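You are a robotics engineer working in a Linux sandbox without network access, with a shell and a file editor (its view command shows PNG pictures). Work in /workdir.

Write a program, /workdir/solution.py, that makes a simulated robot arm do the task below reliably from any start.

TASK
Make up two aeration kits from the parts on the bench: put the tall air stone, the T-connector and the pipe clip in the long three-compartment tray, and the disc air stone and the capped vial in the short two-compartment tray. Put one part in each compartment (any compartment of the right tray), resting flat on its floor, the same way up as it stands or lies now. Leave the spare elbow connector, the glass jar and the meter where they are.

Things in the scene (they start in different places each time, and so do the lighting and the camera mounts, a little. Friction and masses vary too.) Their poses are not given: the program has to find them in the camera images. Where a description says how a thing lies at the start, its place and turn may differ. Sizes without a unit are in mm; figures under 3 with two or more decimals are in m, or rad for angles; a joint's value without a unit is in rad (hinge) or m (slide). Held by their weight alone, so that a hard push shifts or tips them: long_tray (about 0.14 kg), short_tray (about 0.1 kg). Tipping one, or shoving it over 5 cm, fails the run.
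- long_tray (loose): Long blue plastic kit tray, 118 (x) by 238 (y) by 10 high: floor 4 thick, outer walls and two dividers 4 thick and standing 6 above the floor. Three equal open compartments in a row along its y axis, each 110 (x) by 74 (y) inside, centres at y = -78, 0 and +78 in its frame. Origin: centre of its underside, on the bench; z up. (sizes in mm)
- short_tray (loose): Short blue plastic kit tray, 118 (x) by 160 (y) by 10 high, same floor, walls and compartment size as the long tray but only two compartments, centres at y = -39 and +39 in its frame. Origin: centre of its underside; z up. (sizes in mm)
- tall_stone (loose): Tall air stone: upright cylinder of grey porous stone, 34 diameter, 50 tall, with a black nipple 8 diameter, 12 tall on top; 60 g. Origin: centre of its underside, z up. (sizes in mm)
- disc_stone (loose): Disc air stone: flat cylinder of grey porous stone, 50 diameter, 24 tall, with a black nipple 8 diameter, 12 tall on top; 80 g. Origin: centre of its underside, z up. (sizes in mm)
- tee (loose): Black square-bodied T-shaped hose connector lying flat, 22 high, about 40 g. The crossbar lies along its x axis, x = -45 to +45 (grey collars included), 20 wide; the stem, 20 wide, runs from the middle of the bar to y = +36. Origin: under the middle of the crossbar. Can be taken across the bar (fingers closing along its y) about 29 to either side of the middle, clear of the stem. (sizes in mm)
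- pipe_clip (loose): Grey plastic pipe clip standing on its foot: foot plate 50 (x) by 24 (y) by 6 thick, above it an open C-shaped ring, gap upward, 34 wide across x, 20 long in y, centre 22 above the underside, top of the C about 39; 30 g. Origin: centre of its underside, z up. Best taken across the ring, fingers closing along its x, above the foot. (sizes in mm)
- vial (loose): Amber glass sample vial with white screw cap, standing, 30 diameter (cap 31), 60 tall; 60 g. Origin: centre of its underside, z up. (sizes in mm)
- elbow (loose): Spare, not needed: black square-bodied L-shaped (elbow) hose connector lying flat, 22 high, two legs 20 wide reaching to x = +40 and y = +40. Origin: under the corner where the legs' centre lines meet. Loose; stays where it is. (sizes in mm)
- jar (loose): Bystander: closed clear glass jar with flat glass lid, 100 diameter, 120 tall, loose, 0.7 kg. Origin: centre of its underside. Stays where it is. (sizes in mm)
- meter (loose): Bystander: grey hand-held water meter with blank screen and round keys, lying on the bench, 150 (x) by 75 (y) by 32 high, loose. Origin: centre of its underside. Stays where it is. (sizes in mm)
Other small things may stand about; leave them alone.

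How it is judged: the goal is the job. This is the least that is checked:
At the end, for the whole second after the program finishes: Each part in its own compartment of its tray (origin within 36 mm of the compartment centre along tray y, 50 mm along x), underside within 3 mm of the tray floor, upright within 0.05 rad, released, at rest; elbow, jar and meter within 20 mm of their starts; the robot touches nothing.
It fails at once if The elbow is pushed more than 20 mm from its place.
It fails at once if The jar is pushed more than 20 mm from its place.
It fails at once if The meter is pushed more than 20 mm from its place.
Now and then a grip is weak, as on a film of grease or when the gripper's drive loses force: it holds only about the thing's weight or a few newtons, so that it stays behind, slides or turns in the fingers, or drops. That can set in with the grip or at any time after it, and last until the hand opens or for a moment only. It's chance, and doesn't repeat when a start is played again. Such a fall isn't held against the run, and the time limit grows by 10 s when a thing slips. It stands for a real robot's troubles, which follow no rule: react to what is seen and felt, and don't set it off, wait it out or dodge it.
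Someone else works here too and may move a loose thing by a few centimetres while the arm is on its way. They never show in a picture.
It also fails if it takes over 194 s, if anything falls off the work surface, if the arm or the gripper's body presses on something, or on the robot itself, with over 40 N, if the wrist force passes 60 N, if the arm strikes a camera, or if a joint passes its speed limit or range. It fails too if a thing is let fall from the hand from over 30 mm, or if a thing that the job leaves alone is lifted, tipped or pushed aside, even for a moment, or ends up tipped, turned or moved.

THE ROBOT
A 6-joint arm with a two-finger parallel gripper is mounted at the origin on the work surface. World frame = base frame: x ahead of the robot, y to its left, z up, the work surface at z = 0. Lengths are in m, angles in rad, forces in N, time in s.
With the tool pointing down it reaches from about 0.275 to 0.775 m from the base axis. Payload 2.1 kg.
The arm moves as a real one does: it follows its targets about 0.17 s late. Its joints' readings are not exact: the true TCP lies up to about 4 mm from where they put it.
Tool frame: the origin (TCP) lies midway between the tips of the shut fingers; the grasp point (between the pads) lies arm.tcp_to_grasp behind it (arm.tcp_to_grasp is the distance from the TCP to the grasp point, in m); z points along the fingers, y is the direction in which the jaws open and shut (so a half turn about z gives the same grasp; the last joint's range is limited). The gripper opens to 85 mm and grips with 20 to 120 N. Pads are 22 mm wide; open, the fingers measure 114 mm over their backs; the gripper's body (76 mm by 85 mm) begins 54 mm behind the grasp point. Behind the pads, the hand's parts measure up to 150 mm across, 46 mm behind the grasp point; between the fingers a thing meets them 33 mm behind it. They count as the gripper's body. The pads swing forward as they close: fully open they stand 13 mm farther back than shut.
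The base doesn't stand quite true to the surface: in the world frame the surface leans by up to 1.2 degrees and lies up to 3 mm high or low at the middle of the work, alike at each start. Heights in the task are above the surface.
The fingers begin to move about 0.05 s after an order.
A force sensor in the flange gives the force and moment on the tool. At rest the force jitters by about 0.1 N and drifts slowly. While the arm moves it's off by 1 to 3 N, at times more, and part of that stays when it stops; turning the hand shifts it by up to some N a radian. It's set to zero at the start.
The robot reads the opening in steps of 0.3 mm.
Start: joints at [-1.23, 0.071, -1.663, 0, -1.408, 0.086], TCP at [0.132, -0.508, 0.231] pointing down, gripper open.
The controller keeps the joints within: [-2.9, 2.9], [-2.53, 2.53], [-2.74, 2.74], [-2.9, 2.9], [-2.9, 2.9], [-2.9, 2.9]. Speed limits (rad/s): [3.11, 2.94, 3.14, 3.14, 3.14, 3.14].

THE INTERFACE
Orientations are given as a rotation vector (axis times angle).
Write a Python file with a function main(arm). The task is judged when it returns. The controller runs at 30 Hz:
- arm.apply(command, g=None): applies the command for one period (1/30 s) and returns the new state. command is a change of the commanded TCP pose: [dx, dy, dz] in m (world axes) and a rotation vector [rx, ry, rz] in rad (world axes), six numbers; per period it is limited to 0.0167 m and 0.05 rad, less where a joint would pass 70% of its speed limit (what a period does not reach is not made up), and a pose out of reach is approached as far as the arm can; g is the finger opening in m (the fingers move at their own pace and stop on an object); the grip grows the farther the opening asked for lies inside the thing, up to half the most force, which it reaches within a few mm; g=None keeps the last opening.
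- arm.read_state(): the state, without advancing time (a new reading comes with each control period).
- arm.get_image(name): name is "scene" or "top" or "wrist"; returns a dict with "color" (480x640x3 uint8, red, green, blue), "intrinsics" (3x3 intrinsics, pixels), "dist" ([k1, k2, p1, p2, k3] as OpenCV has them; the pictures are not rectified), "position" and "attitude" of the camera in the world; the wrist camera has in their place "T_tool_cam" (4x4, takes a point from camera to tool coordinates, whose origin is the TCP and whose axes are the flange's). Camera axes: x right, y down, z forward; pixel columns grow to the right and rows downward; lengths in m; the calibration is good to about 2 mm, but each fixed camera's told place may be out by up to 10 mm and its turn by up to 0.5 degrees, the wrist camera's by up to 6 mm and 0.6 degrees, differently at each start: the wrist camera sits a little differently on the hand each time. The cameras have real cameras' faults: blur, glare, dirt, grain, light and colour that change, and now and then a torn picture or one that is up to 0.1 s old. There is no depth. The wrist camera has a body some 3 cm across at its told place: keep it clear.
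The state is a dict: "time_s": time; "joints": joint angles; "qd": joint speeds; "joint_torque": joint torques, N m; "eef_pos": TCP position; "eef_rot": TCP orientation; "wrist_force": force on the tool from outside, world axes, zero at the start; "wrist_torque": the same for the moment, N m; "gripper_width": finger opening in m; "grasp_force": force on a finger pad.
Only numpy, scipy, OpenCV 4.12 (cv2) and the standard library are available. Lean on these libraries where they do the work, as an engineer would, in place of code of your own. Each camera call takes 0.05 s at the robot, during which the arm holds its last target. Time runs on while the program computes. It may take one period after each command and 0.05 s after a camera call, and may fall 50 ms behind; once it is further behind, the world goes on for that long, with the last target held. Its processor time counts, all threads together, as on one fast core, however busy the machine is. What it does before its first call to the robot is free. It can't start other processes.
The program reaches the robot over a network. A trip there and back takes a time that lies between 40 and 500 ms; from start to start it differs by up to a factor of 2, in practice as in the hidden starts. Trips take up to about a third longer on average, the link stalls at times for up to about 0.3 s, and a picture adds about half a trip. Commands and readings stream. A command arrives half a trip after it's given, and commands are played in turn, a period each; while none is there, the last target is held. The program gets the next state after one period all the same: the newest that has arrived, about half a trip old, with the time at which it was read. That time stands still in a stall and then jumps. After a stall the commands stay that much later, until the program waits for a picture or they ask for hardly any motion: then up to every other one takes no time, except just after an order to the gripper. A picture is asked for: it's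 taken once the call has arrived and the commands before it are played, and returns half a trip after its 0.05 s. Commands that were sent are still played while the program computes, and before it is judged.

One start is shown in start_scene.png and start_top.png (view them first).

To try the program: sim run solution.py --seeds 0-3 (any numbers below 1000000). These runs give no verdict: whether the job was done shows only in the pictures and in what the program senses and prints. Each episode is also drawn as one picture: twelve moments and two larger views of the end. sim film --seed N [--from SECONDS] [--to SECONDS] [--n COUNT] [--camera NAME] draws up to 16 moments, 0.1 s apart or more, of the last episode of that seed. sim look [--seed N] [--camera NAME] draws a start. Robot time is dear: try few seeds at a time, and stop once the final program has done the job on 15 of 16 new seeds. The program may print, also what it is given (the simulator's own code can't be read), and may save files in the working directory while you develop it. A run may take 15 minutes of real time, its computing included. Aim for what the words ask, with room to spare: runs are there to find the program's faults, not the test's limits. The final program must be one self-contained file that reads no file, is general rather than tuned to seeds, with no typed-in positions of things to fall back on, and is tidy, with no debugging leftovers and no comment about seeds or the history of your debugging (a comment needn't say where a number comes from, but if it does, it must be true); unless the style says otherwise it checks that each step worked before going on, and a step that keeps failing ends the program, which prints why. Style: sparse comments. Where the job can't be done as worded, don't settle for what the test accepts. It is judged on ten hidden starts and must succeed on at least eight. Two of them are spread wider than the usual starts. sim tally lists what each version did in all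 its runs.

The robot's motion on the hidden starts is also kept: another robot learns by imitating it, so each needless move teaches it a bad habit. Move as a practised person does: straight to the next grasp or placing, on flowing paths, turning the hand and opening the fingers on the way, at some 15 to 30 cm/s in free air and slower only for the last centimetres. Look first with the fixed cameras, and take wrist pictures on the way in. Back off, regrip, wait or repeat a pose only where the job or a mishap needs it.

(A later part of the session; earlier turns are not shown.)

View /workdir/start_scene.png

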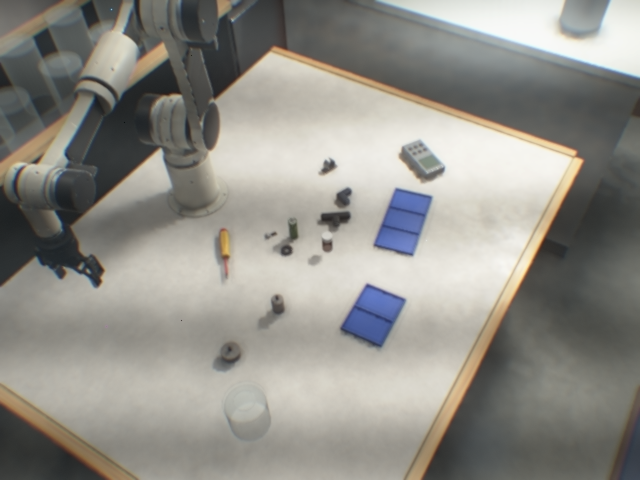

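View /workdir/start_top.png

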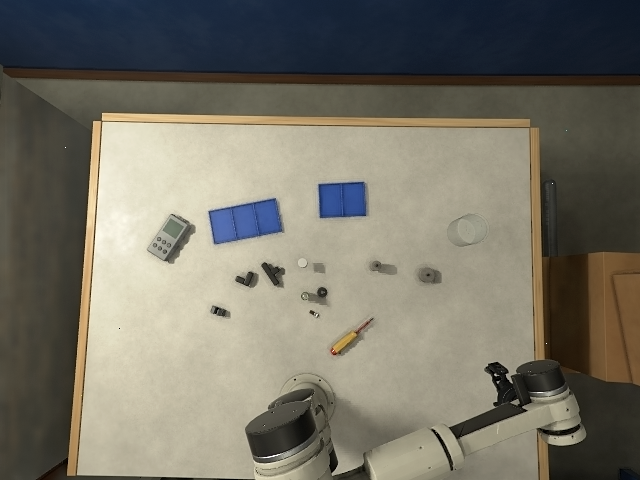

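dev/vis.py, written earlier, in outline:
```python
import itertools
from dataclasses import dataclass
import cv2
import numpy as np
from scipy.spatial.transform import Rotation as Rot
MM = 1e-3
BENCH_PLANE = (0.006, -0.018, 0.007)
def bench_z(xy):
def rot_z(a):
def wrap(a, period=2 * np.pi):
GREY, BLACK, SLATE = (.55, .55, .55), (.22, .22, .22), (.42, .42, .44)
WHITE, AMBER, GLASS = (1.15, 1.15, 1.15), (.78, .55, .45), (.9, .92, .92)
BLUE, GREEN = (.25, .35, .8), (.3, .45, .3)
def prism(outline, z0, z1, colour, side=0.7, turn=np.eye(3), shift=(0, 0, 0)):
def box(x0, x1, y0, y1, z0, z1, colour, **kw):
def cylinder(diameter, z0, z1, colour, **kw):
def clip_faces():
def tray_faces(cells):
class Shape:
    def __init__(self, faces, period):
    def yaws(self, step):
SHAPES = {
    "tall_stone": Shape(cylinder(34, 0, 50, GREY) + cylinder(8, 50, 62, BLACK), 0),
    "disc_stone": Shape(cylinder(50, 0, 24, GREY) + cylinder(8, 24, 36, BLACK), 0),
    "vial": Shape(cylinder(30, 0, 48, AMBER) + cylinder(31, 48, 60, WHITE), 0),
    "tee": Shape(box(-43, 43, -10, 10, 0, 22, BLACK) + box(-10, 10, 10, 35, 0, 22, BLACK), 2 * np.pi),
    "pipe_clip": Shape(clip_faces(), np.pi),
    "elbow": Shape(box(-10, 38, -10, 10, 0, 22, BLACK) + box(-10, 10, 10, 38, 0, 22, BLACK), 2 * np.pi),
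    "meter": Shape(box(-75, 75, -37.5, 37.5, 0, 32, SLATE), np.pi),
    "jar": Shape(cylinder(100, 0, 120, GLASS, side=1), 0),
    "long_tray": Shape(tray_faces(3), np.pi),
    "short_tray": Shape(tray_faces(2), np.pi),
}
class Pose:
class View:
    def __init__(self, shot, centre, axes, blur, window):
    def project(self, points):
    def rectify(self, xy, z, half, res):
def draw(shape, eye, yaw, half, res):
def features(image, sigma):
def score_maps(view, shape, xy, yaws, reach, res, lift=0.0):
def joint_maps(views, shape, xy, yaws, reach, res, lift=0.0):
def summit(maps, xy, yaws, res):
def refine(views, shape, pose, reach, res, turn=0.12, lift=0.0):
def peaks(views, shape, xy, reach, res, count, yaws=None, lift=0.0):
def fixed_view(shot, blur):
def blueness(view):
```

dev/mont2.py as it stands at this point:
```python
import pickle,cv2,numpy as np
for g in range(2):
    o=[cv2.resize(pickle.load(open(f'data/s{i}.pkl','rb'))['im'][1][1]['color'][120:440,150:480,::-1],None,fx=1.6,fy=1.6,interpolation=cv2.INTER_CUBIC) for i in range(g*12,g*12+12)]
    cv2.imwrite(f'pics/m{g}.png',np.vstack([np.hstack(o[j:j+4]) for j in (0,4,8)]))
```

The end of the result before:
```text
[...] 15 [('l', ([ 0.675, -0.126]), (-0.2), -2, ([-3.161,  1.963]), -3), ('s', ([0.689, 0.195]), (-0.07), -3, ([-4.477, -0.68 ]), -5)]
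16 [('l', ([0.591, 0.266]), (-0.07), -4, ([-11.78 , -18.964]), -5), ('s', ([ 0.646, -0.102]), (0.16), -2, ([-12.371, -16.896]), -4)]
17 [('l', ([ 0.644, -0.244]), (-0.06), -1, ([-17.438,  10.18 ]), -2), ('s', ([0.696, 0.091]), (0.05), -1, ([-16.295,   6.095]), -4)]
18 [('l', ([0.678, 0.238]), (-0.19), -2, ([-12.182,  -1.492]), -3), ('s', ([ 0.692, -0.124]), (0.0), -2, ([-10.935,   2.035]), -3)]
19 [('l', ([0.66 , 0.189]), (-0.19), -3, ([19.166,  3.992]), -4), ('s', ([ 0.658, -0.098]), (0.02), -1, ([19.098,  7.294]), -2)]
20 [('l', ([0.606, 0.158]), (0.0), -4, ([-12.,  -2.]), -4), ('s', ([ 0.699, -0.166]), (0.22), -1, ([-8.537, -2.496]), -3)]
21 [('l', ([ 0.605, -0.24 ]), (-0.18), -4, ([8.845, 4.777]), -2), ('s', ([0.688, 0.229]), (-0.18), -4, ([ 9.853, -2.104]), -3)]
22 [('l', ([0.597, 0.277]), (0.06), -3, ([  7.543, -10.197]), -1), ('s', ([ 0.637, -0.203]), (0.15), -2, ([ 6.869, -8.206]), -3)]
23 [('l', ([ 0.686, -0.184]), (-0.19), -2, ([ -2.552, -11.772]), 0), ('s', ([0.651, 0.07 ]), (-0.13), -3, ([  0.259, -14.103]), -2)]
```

```bash
cd /workdir; cat >> dev/vis.py <<'E'


def align(view, seen, wanted):
    """Move a camera so that the two trays as it sees them fall on their wanted places."""
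    a, b = (np.array([complex(*trays[n].xy) for n in ("long_tray", "short_tray")]) for trays in (seen, wanted))
    gain = 1 + 0.7 * ((b[0] - b[1]) / (a[0] - a[1]) - 1)
    c = b.mean() + gain * (complex(*view.centre[:2]) - a.mean())
    view.centre = np.array([c.real, c.imag, view.centre[2] * abs(gain)])
    view.axes = rot_z(np.angle(gain)) @ view.axes


def inside(pose, half, xy):
    return bool((abs((xy - pose.xy) @ rot_z(pose.yaw)[:2, :2]) < half).all())


def candidates(views, name, taken, count):
    """The likeliest poses of a thing anywhere on the bench, outside the taken rectangles."""
    shape = SHAPES[name]
    res = 6 * MM if shape.radius > 0.049 else 4 * MM if shape.period > 4 else 3 * MM
    found = []
    for y in (-0.45, -0.15, 0.15, 0.45):
        found += peaks(views[:1] if shape.period else views, shape, np.array([0.47, y]), (0.29, 0.152), res, 12)
    found = [p for p in found if 0.24 < np.hypot(*p.xy) < 0.85 and not any(inside(*t, p.xy) for t in taken)]
    found = sorted(found, key=lambda p: -p.score)[:count]
    return sorted((refine(views, shape, p, 2 * res, 0.67 * res) for p in found), key=lambda p: -p.score)


def survey(top, scene):
    trays, other = find_trays(top), find_trays(scene)
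    align(scene, other, trays)
    views = [top, scene]
    world = dict(trays)
    taken = [(trays["long_tray"], (.069, .129)), (trays["short_tray"], (.069, .09))]
    for name, half in (("meter", (.085, .047)), ("jar", (.05, .05))):
        world[name] = candidates(views, name, taken, 3)[0]
        taken.append((world[name], half))
    names = ["tall_stone", "disc_stone", "vial", "tee", "pipe_clip", "elbow"]
    options = [candidates(views, n, taken, 5) for n in names]
    for choice in sorted(itertools.product(*options), key=lambda c: -sum(p.score for p in c)):
        if all(np.linalg.norm(p.xy - q.xy) > 0.038 for p, q in itertools.combinations(choice, 2)):
            return world | dict(zip(names, choice)),dict(zip(names,options))
E
cat > dev/t2.py <<'E'
import sys,pickle,time; sys.path.insert(0,'dev')
import vis
from vis import *
from multiprocessing import Pool
np.set_printoptions(precision=3,suppress=True,linewidth=160)
def run(i):
    d=pickle.load(open(f'data/s{i}.pkl','rb')); t0=time.process_time()
    t,s=fixed_view(d['im'][0][1],2*MM),fixed_view(d['im'][1][1],3.5*MM)
    w,o=survey(t,s); dt=time.process_time()-t0
    im=(np.clip(t.rectify((.5,0),.015,(140,310),.002)[0][...,::-1]*200,0,255)).astype('u1').copy()
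    for n,p in w.items():
        sh=SHAPES[n]; q=sh.points@rot_z(p.yaw).T+[*p.xy,0]; e=t.centre; q=e[:2]+(q[:,:2]-e[:2])*(e[2]-.015)/(e[2]-q[:,2:]); q=((q-[.5,0])/.002+[140,310])[:,::-1]
        for (a,b),nn in zip(sh.spans,sh.normals):
            if nn[2]>.5: cv2.polylines(im,[(q[a:b]*16).astype('i4')],True,(0,0,255),1,cv2.LINE_AA,4)
        cv2.putText(im,n[:4],tuple(int(v) for v in q.mean(0)+[-14,-16]),0,.4,(0,110,0))
    cv2.putText(im,str(i),(5,15),0,.5,(0,0,0))
    return im,w,f'{i} {dt:.2f} '+' '.join(f"{n[:4]} {w[n].score:.2f}/{max([p.score for p in o[n] if np.linalg.norm(p.xy-w[n].xy)>.02]+[0]):.2f}" for n in o)+f" m {w['meter'].score:.2f} j {w['jar'].score:.2f}"
if __name__=='__main__':
    r=Pool(4).map(run,range(24))
    for x in r: print(x[2])
    pickle.dump([x[1] for x in r],open('data/w.pkl','wb'))
    for g in range(2): cv2.imwrite(f'pics/m{g}.png',np.vstack([np.hstack([x[0] for x in r[j:j+3]]) for j in range(12*g,12*g+12,3)]))
E
OMP_NUM_THREADS=1 python dev/t2.py
```

View /workdir/pics/m0.png

View /workdir/pics/m1.png

```text
0 2.31 tall 0.93/0.79 disc 0.93/0.78 vial 0.74/0.55 tee 0.91/0.76 pipe 0.89/0.83 elbo 0.93/0.84 m 0.86 j 0.63
1 2.23 tall 0.88/0.73 disc 0.85/0.74 vial 0.88/0.51 tee 0.78/0.71 pipe 0.87/0.76 elbo 0.80/0.80 m 0.81 j 0.58
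2 2.22 tall 0.84/0.74 disc 0.84/0.67 vial 0.93/0.56 tee 0.86/0.68 pipe 0.84/0.73 elbo 0.81/0.81 m 0.78 j 0.58
3 2.27 tall 0.91/0.75 disc 0.79/0.77 vial 0.92/0.58 tee 0.90/0.76 pipe 0.86/0.81 elbo 0.89/0.85 m 0.84 j 0.69
4 2.31 tall 0.85/0.74 disc 0.83/0.75 vial 0.79/0.66 tee 0.88/0.74 pipe 0.92/0.79 elbo 0.87/0.82 m 0.85 j 0.49
5 2.40 tall 0.93/0.78 disc 0.90/0.75 vial 0.86/0.54 tee 0.90/0.78 pipe 0.90/0.83 elbo 0.93/0.82 m 0.85 j 0.50
6 2.36 tall 0.91/0.80 disc 0.88/0.77 vial 0.90/0.60 tee 0.93/0.71 pipe 0.90/0.82 elbo 0.92/0.87 m 0.85 j 0.70
7 2.33 tall 0.92/0.74 disc 0.90/0.75 vial 0.89/0.54 tee 0.92/0.76 pipe 0.92/0.84 elbo 0.92/0.87 m 0.85 j 0.68
8 2.27 tall 0.89/0.74 disc 0.89/0.70 vial 0.71/0.62 tee 0.90/0.72 pipe 0.80/0.76 elbo 0.87/0.81 m 0.78 j 0.52
9 2.21 tall 0.95/0.77 disc 0.93/0.77 vial 0.89/0.49 tee 0.92/0.73 pipe 0.90/0.84 elbo 0.92/0.87 m 0.80 j 0.55
10 2.23 tall 0.91/0.76 disc 0.86/0.79 vial 0.90/0.44 tee 0.91/0.76 pipe 0.89/0.81 elbo 0.91/0.86 m 0.83 j 0.45
11 2.16 tall 0.93/0.75 disc 0.94/0.74 vial 0.80/0.42 tee 0.94/0.73 pipe 0.86/0.85 elbo 0.93/0.85 m 0.82 j 0.52
12 2.12 tall 0.81/0.74 disc 0.82/0.76 vial 0.84/0.47 tee 0.89/0.73 pipe 0.86/0.85 elbo 0.89/0.83 m 0.81 j 0.55
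13 2.16 tall 0.92/0.77 disc 0.92/0.77 vial 0.86/0.54 tee 0.93/0.77 pipe 0.91/0.82 elbo 0.92/0.86 m 0.85 j 0.66
14 2.39 tall 0.88/0.76 disc 0.87/0.76 vial 0.88/0.53 tee 0.93/0.75 pipe 0.86/0.85 elbo 0.92/0.85 m 0.81 j 0.69
15 2.46 tall 0.95/0.73 disc 0.93/0.73 vial 0.71/0.49 tee 0.93/0.73 pipe 0.90/0.84 elbo 0.93/0.86 m 0.87 j 0.65
16 2.18 tall 0.81/0.78 disc 0.79/0.75 vial 0.90/0.46 tee 0.89/0.74 pipe 0.84/0.84 elbo 0.91/0.84 m 0.80 j 0.49
17 2.36 tall 0.92/0.79 disc 0.89/0.77 vial 0.84/0.49 tee 0.91/0.77 pipe 0.91/0.83 elbo 0.93/0.84 m 0.88 j 0.70
18 2.23 tall 0.87/0.75 disc 0.85/0.74 vial 0.71/0.53 tee 0.90/0.77 pipe 0.89/0.82 elbo 0.93/0.85 m 0.79 j 0.46
19 2.25 tall 0.91/0.75 disc 0.88/0.77 vial 0.86/0.51 tee 0.93/0.76 pipe 0.89/0.84 elbo 0.93/0.88 m 0.82 j 0.65
20 2.29 tall 0.89/0.74 disc 0.92/0.78 vial 0.71/0.57 tee 0.91/0.75 pipe 0.91/0.85 elbo 0.93/0.85 m 0.84 j 0.60
21 2.21 tall 0.88/0.77 disc 0.89/0.74 vial 0.79/0.54 tee 0.90/0.76 pipe 0.92/0.86 elbo 0.93/0.85 m 0.85 j 0.66
22 2.21 tall 0.80/0.70 disc 0.86/0.73 vial 0.91/0.54 tee 0.89/0.74 pipe 0.90/0.79 elbo 0.88/0.84 m 0.86 j 0.58
23 2.34 tall 0.85/0.71 disc 0.79/0.74 vial 0.89/0.53 tee 0.85/0.72 pipe 0.88/0.81 elbo 0.89/0.78 m 0.74 j 0.60
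```

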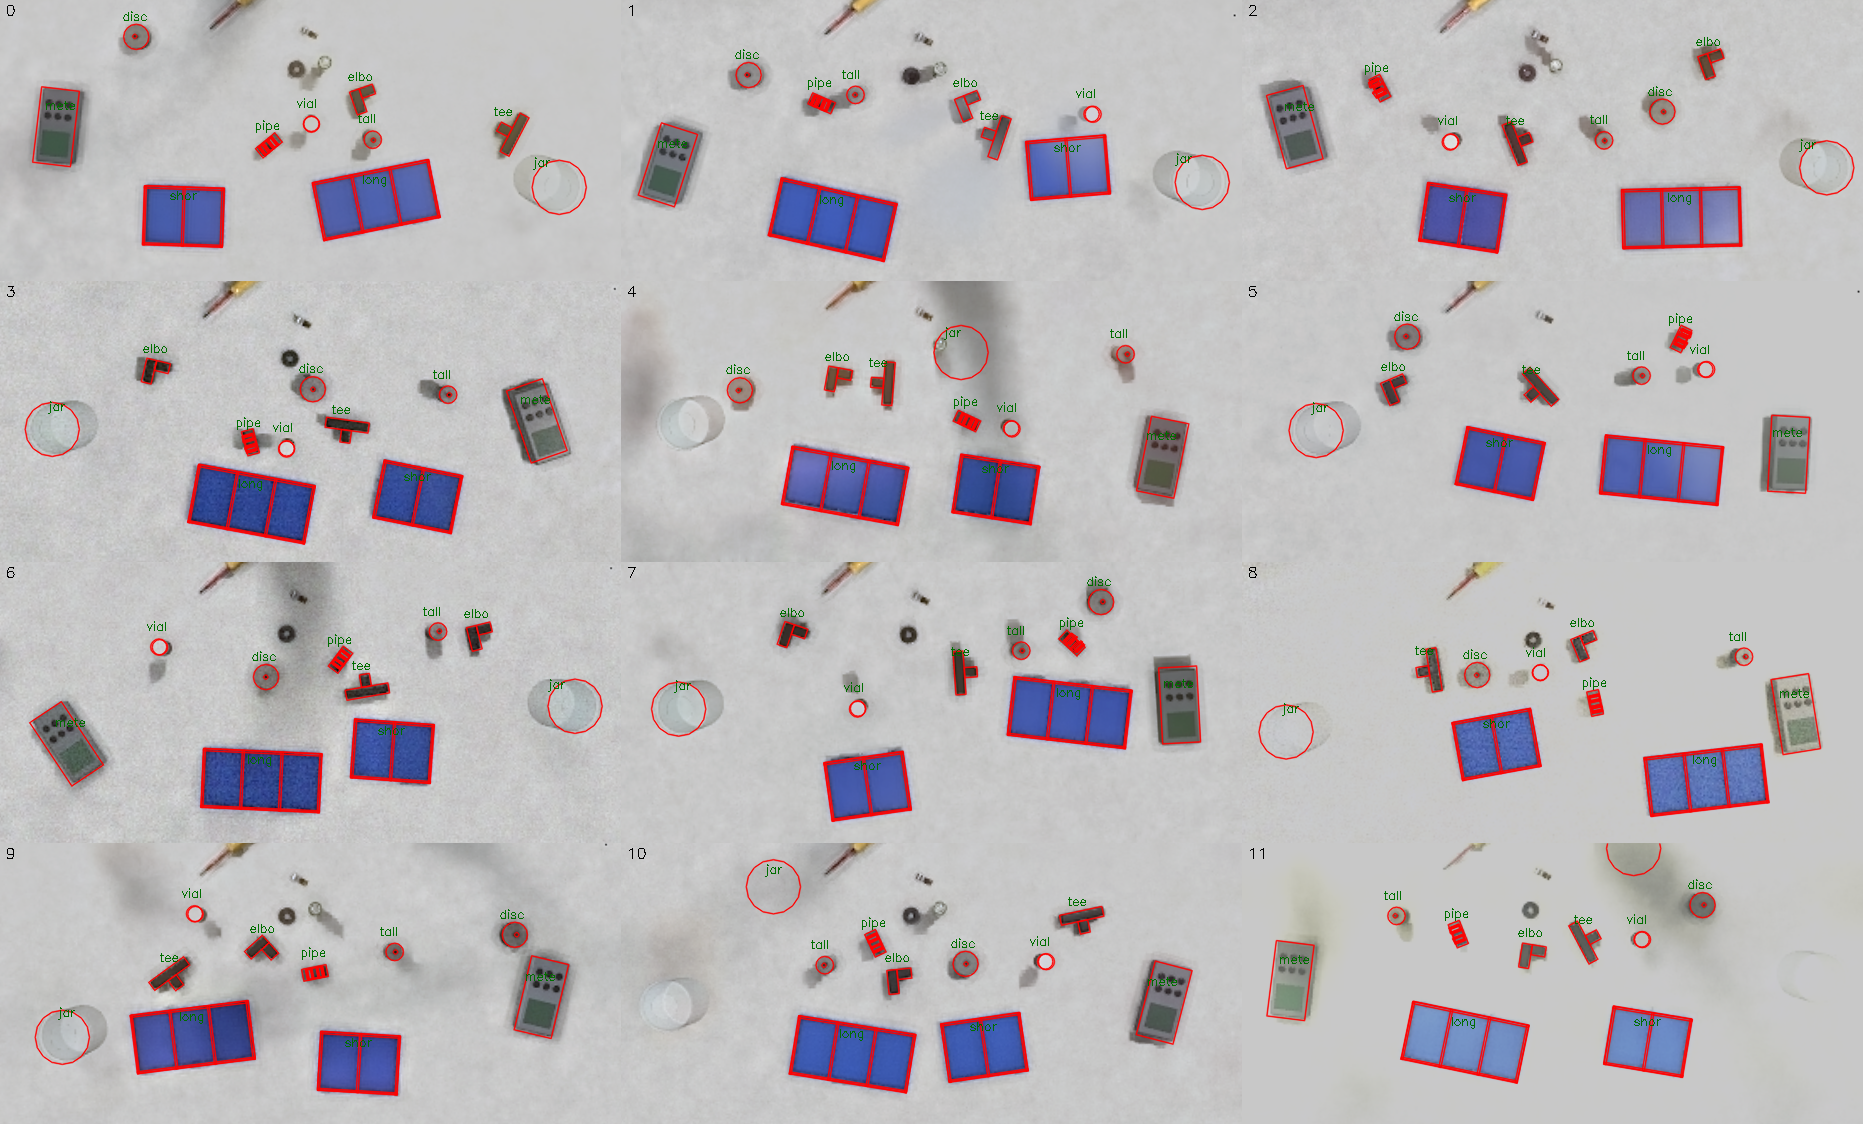

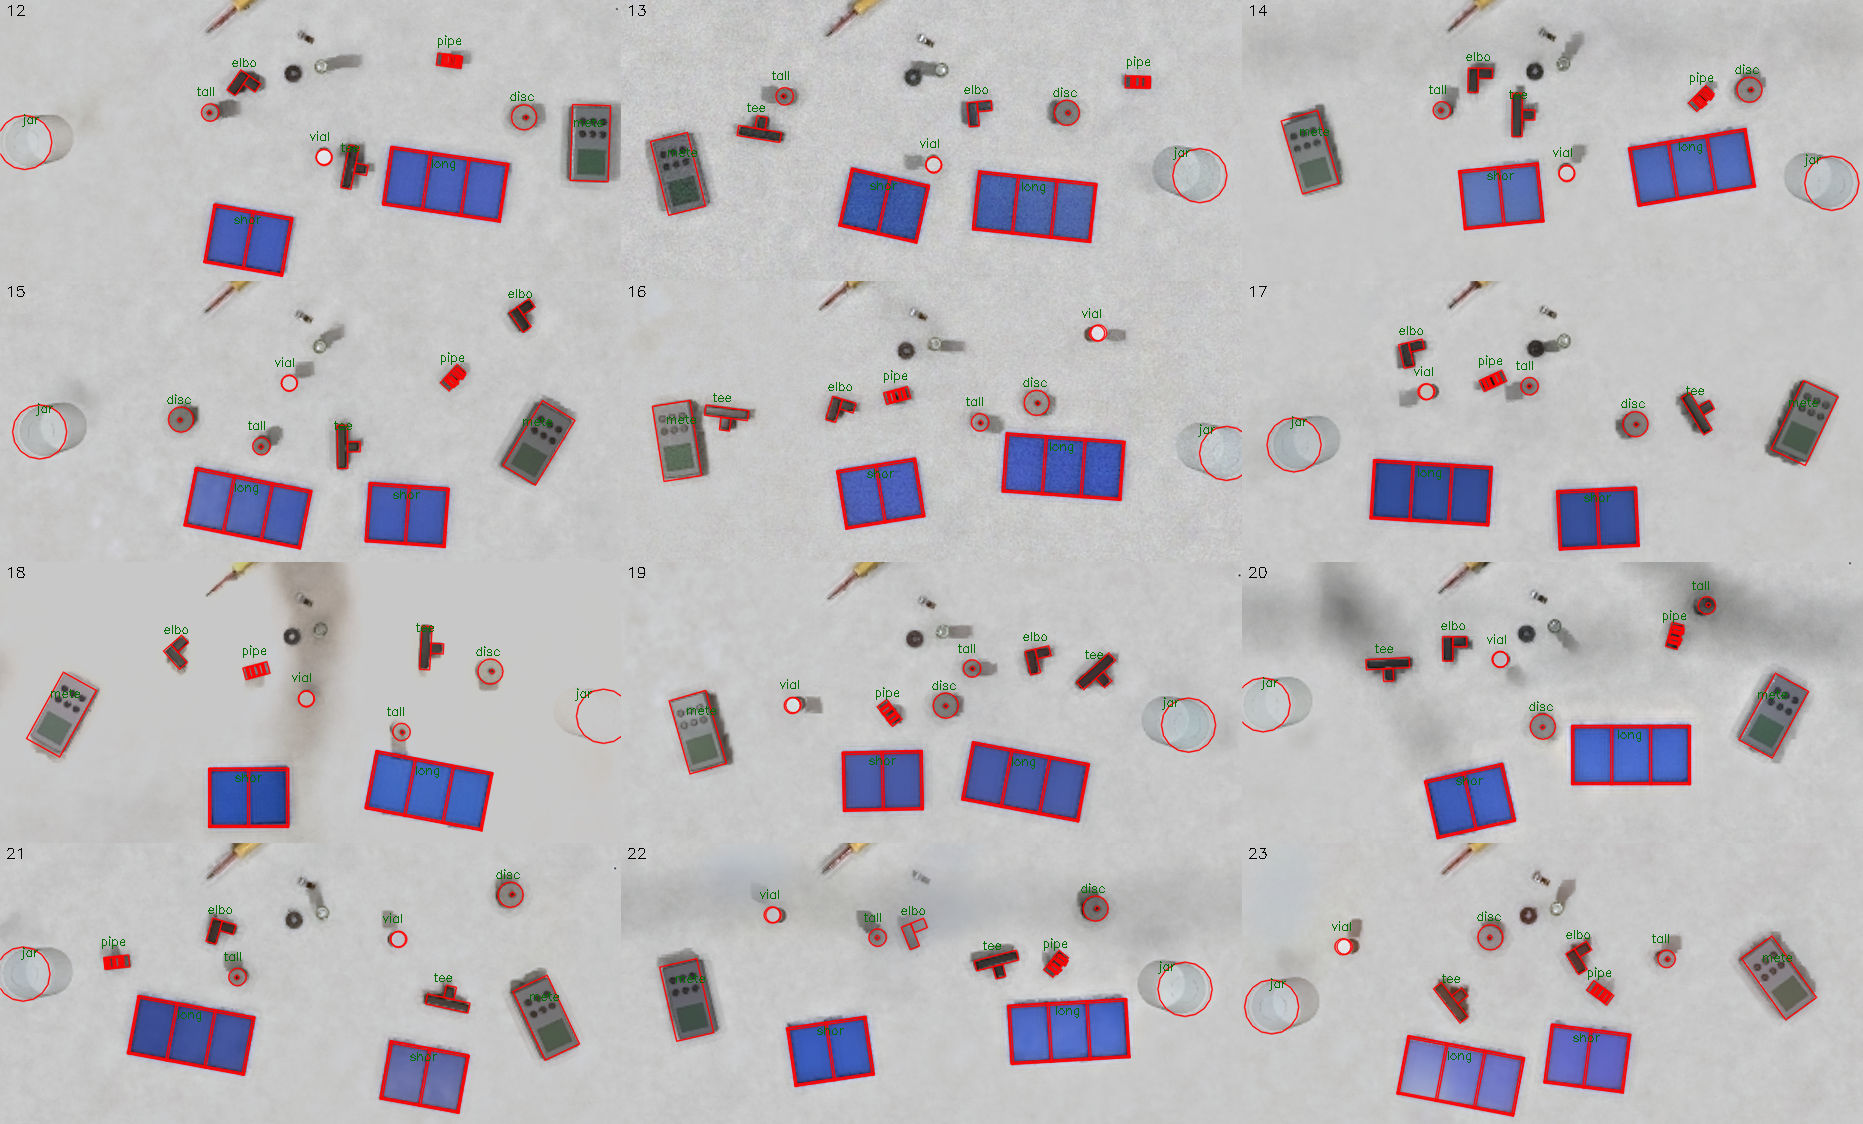

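```bash
cd /workdir; cat > dev/t3.py <<'E'
import sys,pickle,time; sys.path.insert(0,'dev')
import vis
from vis import *
from multiprocessing import Pool
np.set_printoptions(precision=3,suppress=True,linewidth=160)
W=pickle.load(open('data/w.pkl','rb'))
def prep(i):
    d=pickle.load(open(f'data/s{i}.pkl','rb'))
    t,s=fixed_view(d['im'][0][1],2*MM),fixed_view(d['im'][1][1],3.5*MM)
    w,o=survey(t,s); return t,s,w,o
D=Pool(4).map(prep,range(24)); base=dict(P)
def ev(ch):
    P.update(base);P.update(ch); m=[];mm=[]
    for t,s,w,o in D:
        t.blur=ch.get('bt',2)*MM; s.blur=ch.get('bs',3.5)*MM
        sc={n:[refine([t,s],SHAPES[n],p,.004,.002) for p in o[n]] for n in o}
        good=None;bad=None
        for c in sorted(itertools.product(*sc.values()), key=lambda c: -sum(p.score for p in c)):
            ok=all(np.linalg.norm(p.xy-w[n].xy)<.012 for n,p in zip(sc,c))
            if ok and good is None: good=sum(p.score for p in c)
            if bad is None and not all(np.linalg.norm(p.xy-w[n].xy)<.03 for n,p in zip(sc,c)) and all(np.linalg.norm(p.xy - q.xy) > 0.038 for p, q in itertools.combinations(c, 2)): bad=sum(p.score for p in c)
            if good and bad: break
        m.append((good-(bad or 0))/max(6-good,.1))
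    return ch,np.sort(m)[:5],np.median(m).round(3)
for r in Pool(4).imap(ev,[{},{'wl':.25},{'wl':.1},{'wl':0},{'wl':.25,'pw':.8},{'wl':.25,'pw':.2},{'wl':.25,'pad':1},{'wl':.25,'pad':2.3},{'wl':.25,'wc':.7},{'wl':.25,'bs':4.5},{'wl':.25,'bs':2.5},{'wl':.25,'bt':1.4}]): print(r)
def jar(ch):
    P.update(base);P.update(ch); out=[]
    for t,s,w,o in D:
        t.blur=2*MM; s.blur=3.5*MM
        taken = [(w["long_tray"], (.11, .17)), (w["short_tray"], (.11, .13)),(w['meter'],(.125,.09))]+[(w[n],(.06,.06)) for n in o]
        c=candidates([t,s],'jar',taken,5)
        out.append(max([p.score for p in c if abs(p.xy[1])>.42 and p.xy[0]>.45]+[0])-max([p.score for p in c if not(abs(p.xy[1])>.42 and p.xy[0]>.45)]+[0]))
    return ch,np.sort(out)[:6]
for r in Pool(4).imap(jar,[{},{'wl':.25},{'wl':0},{'wl':0,'wc':0,'floor':.01,'eps':.01}]): print(r)
E
OMP_NUM_THREADS=1 python dev/t3.py
cat > dev/t4.py <<'E'
import sys,pickle,time; sys.path.insert(0,'dev')
from vis import *
from scipy.optimize import minimize
np.set_printoptions(precision=1,suppress=True,linewidth=160)
def tip_back(w): return 0.94*(56.9*MM-np.sqrt((57.1*MM)**2-(w/2-4.9*MM)**2))
def calib(shot,width):
    T=shot['T_tool_cam']; v=View(shot,T[:3,3],T[:3,:3],0,13)
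    y,z=width/2,-tip_back(width)
    edges=[]
    for s in (-1,1):
        a,b=np.array([.011,s*y,z]),np.array([-.011,s*y,z])
        c=a+[0,s*.006,0]
        edges+=[(a,b),(a,c),(b,b-[0,0,.02]),(c,c-[0,0,.008])]
    u=np.linspace(.12,.88,8)[:,None]
    pts=np.vstack([a+u*(b-a) for a,b in edges])
    nor=[]
    for k,(a,b) in enumerate(edges):
        pa,pb=v.project(a),v.project(b); n=(pb-pa)[::-1]*[1,-1]; n/=np.linalg.norm(n)
        n*=np.sign(n@(pa-v.project(np.array([0,np.sign(a[1])*(y+.003),z-.01])))); nor+=[n]*8
    nor=np.array(nor)
    g=cv2.GaussianBlur(shot['color'].mean(2,dtype='f4'),(0,0),1); g/=np.percentile(g[::4,::4],80)
    G=cv2.merge([cv2.Sobel(g,-1,1,0),cv2.Sobel(g,-1,0,1)])
    best=np.zeros(3)
    for step,n in ((1.5*MM,5),(.4*MM,4)):
        d=best+step*np.array(list(itertools.product(range(-n,n+1),repeat=3)))
        uv=v.project(pts-d[:,None]).astype('f4')
        r=(cv2.remap(G,uv,None,cv2.INTER_LINEAR)*nor).sum(2)
        sc=np.tanh(r).mean(1); best=d[sc.argmax()]
    return best,sc.max(),v.project(pts-best)
o=[]
log,ims=pickle.load(open('data/ex.pkl','rb'))
L=[(pickle.load(open(f'data/s{i}.pkl','rb'))['im'][4][1],.0855) for i in range(24)]+[(ims[k][1],ims[k][3]['gripper_width']) for k in range(3,11)]
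for shot,w in L:
    b,s,uv=calib(shot,w); print(b*1e3,round(s,2),round(w,3))
    im=shot['color'][265:345,170:410,::-1].astype('f4'); im=cv2.resize((255*np.clip(im/np.percentile(im,99),0,1)**.7).astype('u1'),None,fx=2,fy=2)
    for p in uv: cv2.circle(im,tuple(np.rint((p-[170,265])*2+.5).astype(int)),0,(0,0,255),2)
    o.append(im)
cv2.imwrite('pics/m0.png',np.vstack([np.hstack(o[j:j+4]) for j in range(0,32,4)]))
E
python dev/t4.py | paste - - - -
```

View /workdir/pics/m0.png

```text
({}, array([0.076, 0.093, 0.11 , 0.119, 0.121]), np.float64(0.215))
({'wl': 0.25}, array([0.083, 0.092, 0.101, 0.118, 0.122]), np.float64(0.232))
({'wl': 0.1}, array([0.087, 0.09 , 0.097, 0.109, 0.11 ]), np.float64(0.233))
({'wl': 0}, array([0.088, 0.09 , 0.096, 0.107, 0.109]), np.float64(0.233))
({'wl': 0.25, 'pw': 0.8}, array([0.051, 0.063, 0.073, 0.088, 0.098]), np.float64(0.183))
({'wl': 0.25, 'pw': 0.2}, array([0.012, 0.039, 0.04 , 0.053, 0.079]), np.float64(0.141))
({'wl': 0.25, 'pad': 1}, array([0.081, 0.083, 0.1  , 0.111, 0.115]), np.float64(0.232))
({'wl': 0.25, 'pad': 2.3}, array([0.08 , 0.083, 0.095, 0.114, 0.123]), np.float64(0.222))
({'wl': 0.25, 'wc': 0.7}, array([0.085, 0.086, 0.105, 0.114, 0.116]), np.float64(0.247))
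({'wl': 0.25, 'bs': 4.5}, array([0.064, 0.083, 0.086, 0.101, 0.112]), np.float64(0.225))
({'wl': 0.25, 'bs': 2.5}, array([0.081, 0.102, 0.109, 0.111, 0.115]), np.float64(0.214))
({'wl': 0.25, 'bt': 1.4}, array([0.088, 0.098, 0.117, 0.124, 0.127]), np.float64(0.233))
({}, array([-0.079, -0.015, -0.006,  0.021,  0.055,  0.094]))
({'wl': 0.25}, array([-0.078,  0.083,  0.09 ,  0.137,  0.144,  0.197]))
({'wl': 0}, array([0.056, 0.127, 0.142, 0.191, 0.193, 0.231]))
({'wl': 0, 'wc': 0, 'floor': 0.01, 'eps': 0.01}, array([-0.054,  0.082,  0.134,  0.165,  0.165,  0.169]))
[3.4 3.  1.5] 0.76 0.086	[ 3.7 -2.6  3.1] 0.77 0.086	[ 0.  -1.1  3.7] 0.87 0.086	[ 5.2 -1.5 -0.7] 0.76 0.086
[-0.4 -1.1 -3.3] 0.83 0.086	[-3.8 -2.3 -1.8] 0.85 0.086	[ 0.8 -2.6  5.2] 0.85 0.086	[0.7 0.7 2.7] 0.85 0.086
[ 0.7 -3.4  1.9] 0.79 0.086	[2.2 1.1 1.6] 0.75 0.086	[ 4.1  2.6 -1.5] 0.84 0.086	[ 5.2 -2.6 -0.7] 0.86 0.086
[-1.5 -0.4  4.5] 0.77 0.086	[ 0.7 -3.8  3.1] 0.81 0.086	[ 3.  -2.3  2.3] 0.81 0.086	[0.  4.9 3.7] 0.7 0.086
[3.4 0.  4.5] 0.81 0.086	[-3.   0.   4.5] 0.85 0.086	[ 3.7 -1.5  4.9] 0.84 0.086	[2.2 2.6 0.1] 0.81 0.086
[ 0.4 -1.1  3.3] 0.83 0.086	[-1.1 -1.1  1.8] 0.87 0.086	[ 3.  -1.5 -1.1] 0.85 0.086	[ 1.9 -1.5  5.6] 0.78 0.086
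[3.  3.  2.3] 0.85 0.085	[3.  3.  2.2] 0.85 0.07	[3.  3.  2.3] 0.8 0.085	[2.2 3.  3.8] 0.84 0.06
[3.  3.  2.3] 0.85 0.085	[4.5 3.  0.4] 0.59 0.06	[3.  3.  2.3] 0.88 0.085	[1.8 2.6 4.6] 0.68 0.06
```

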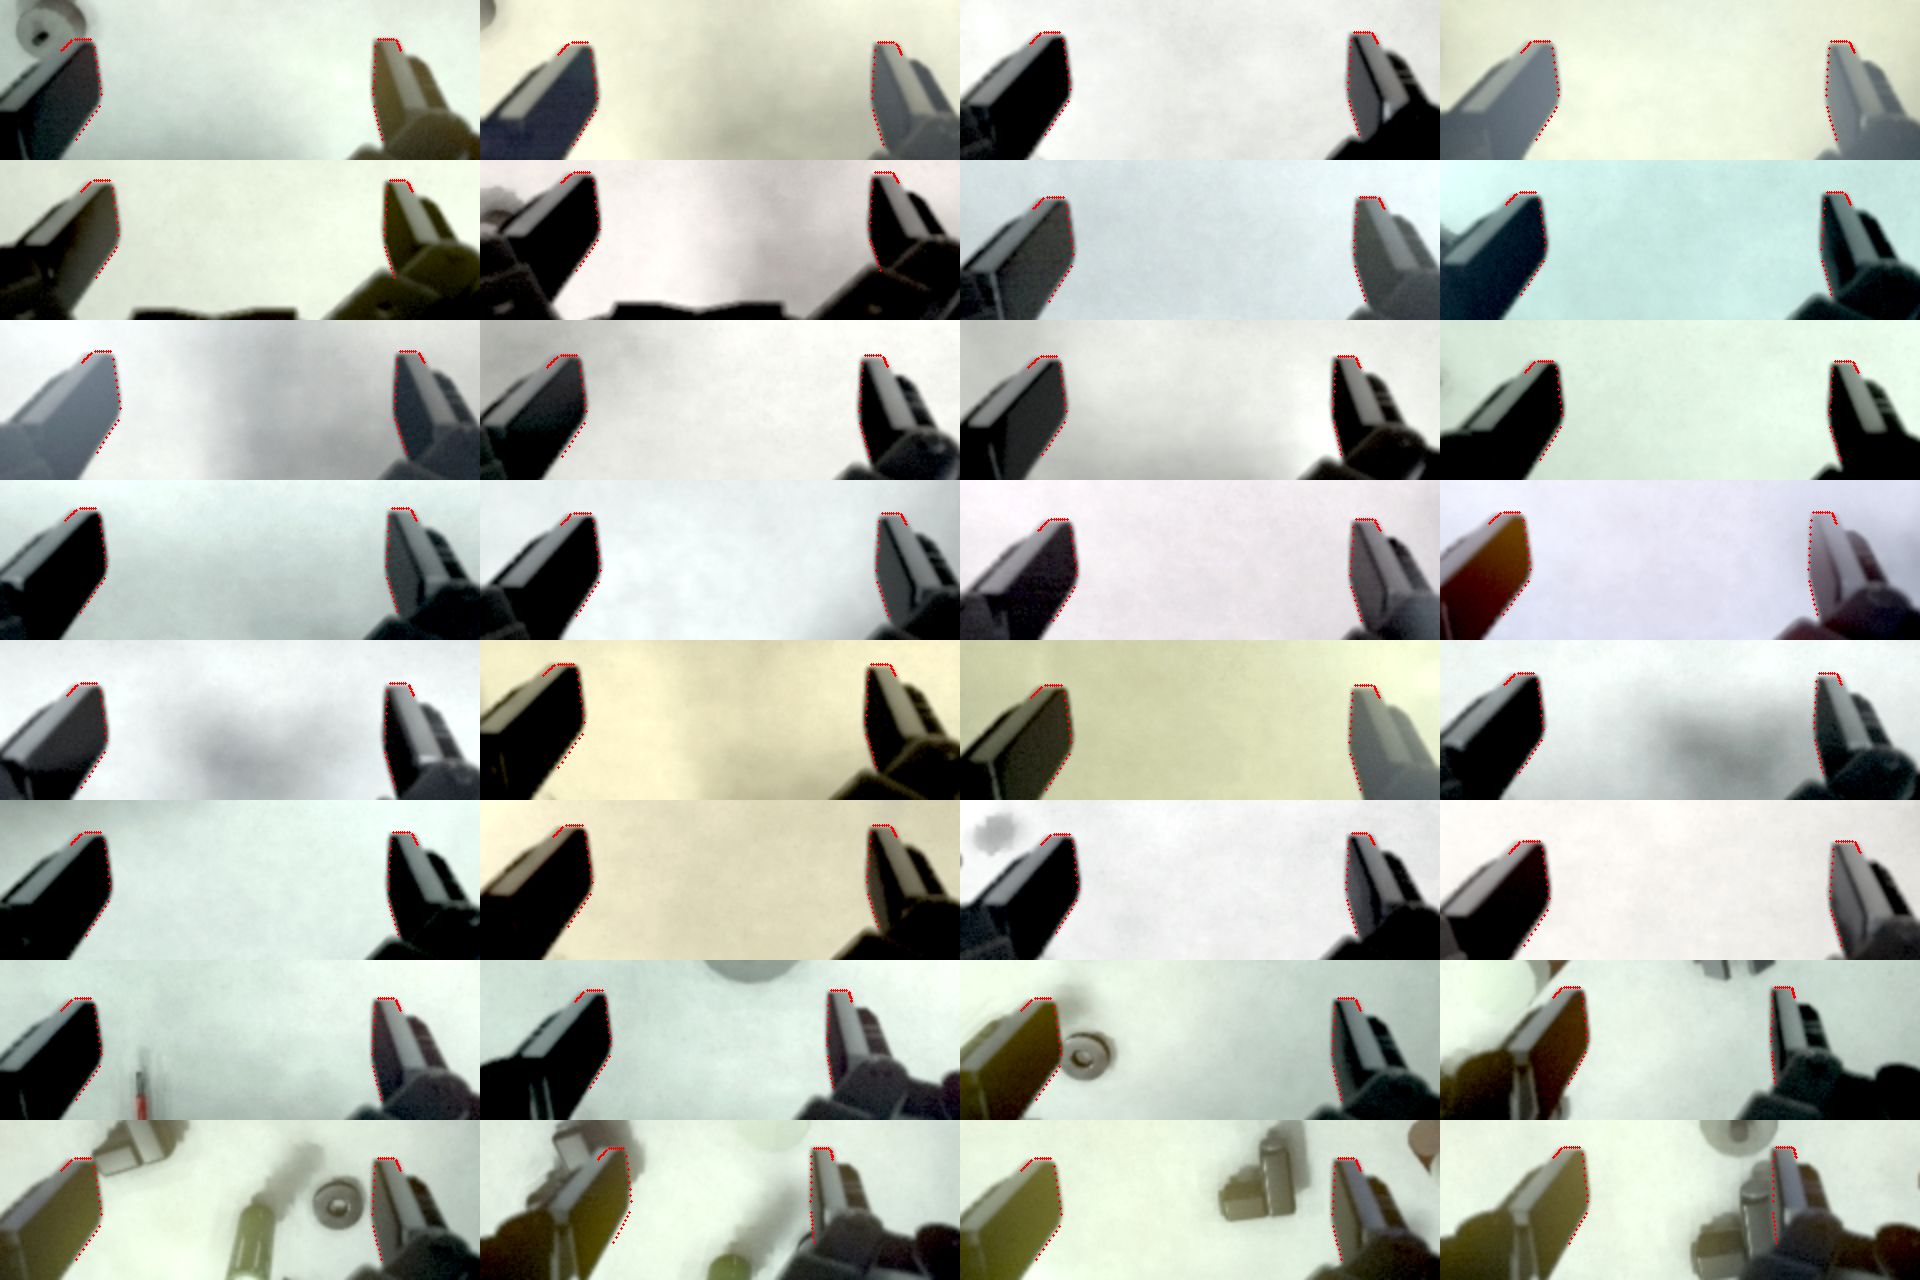

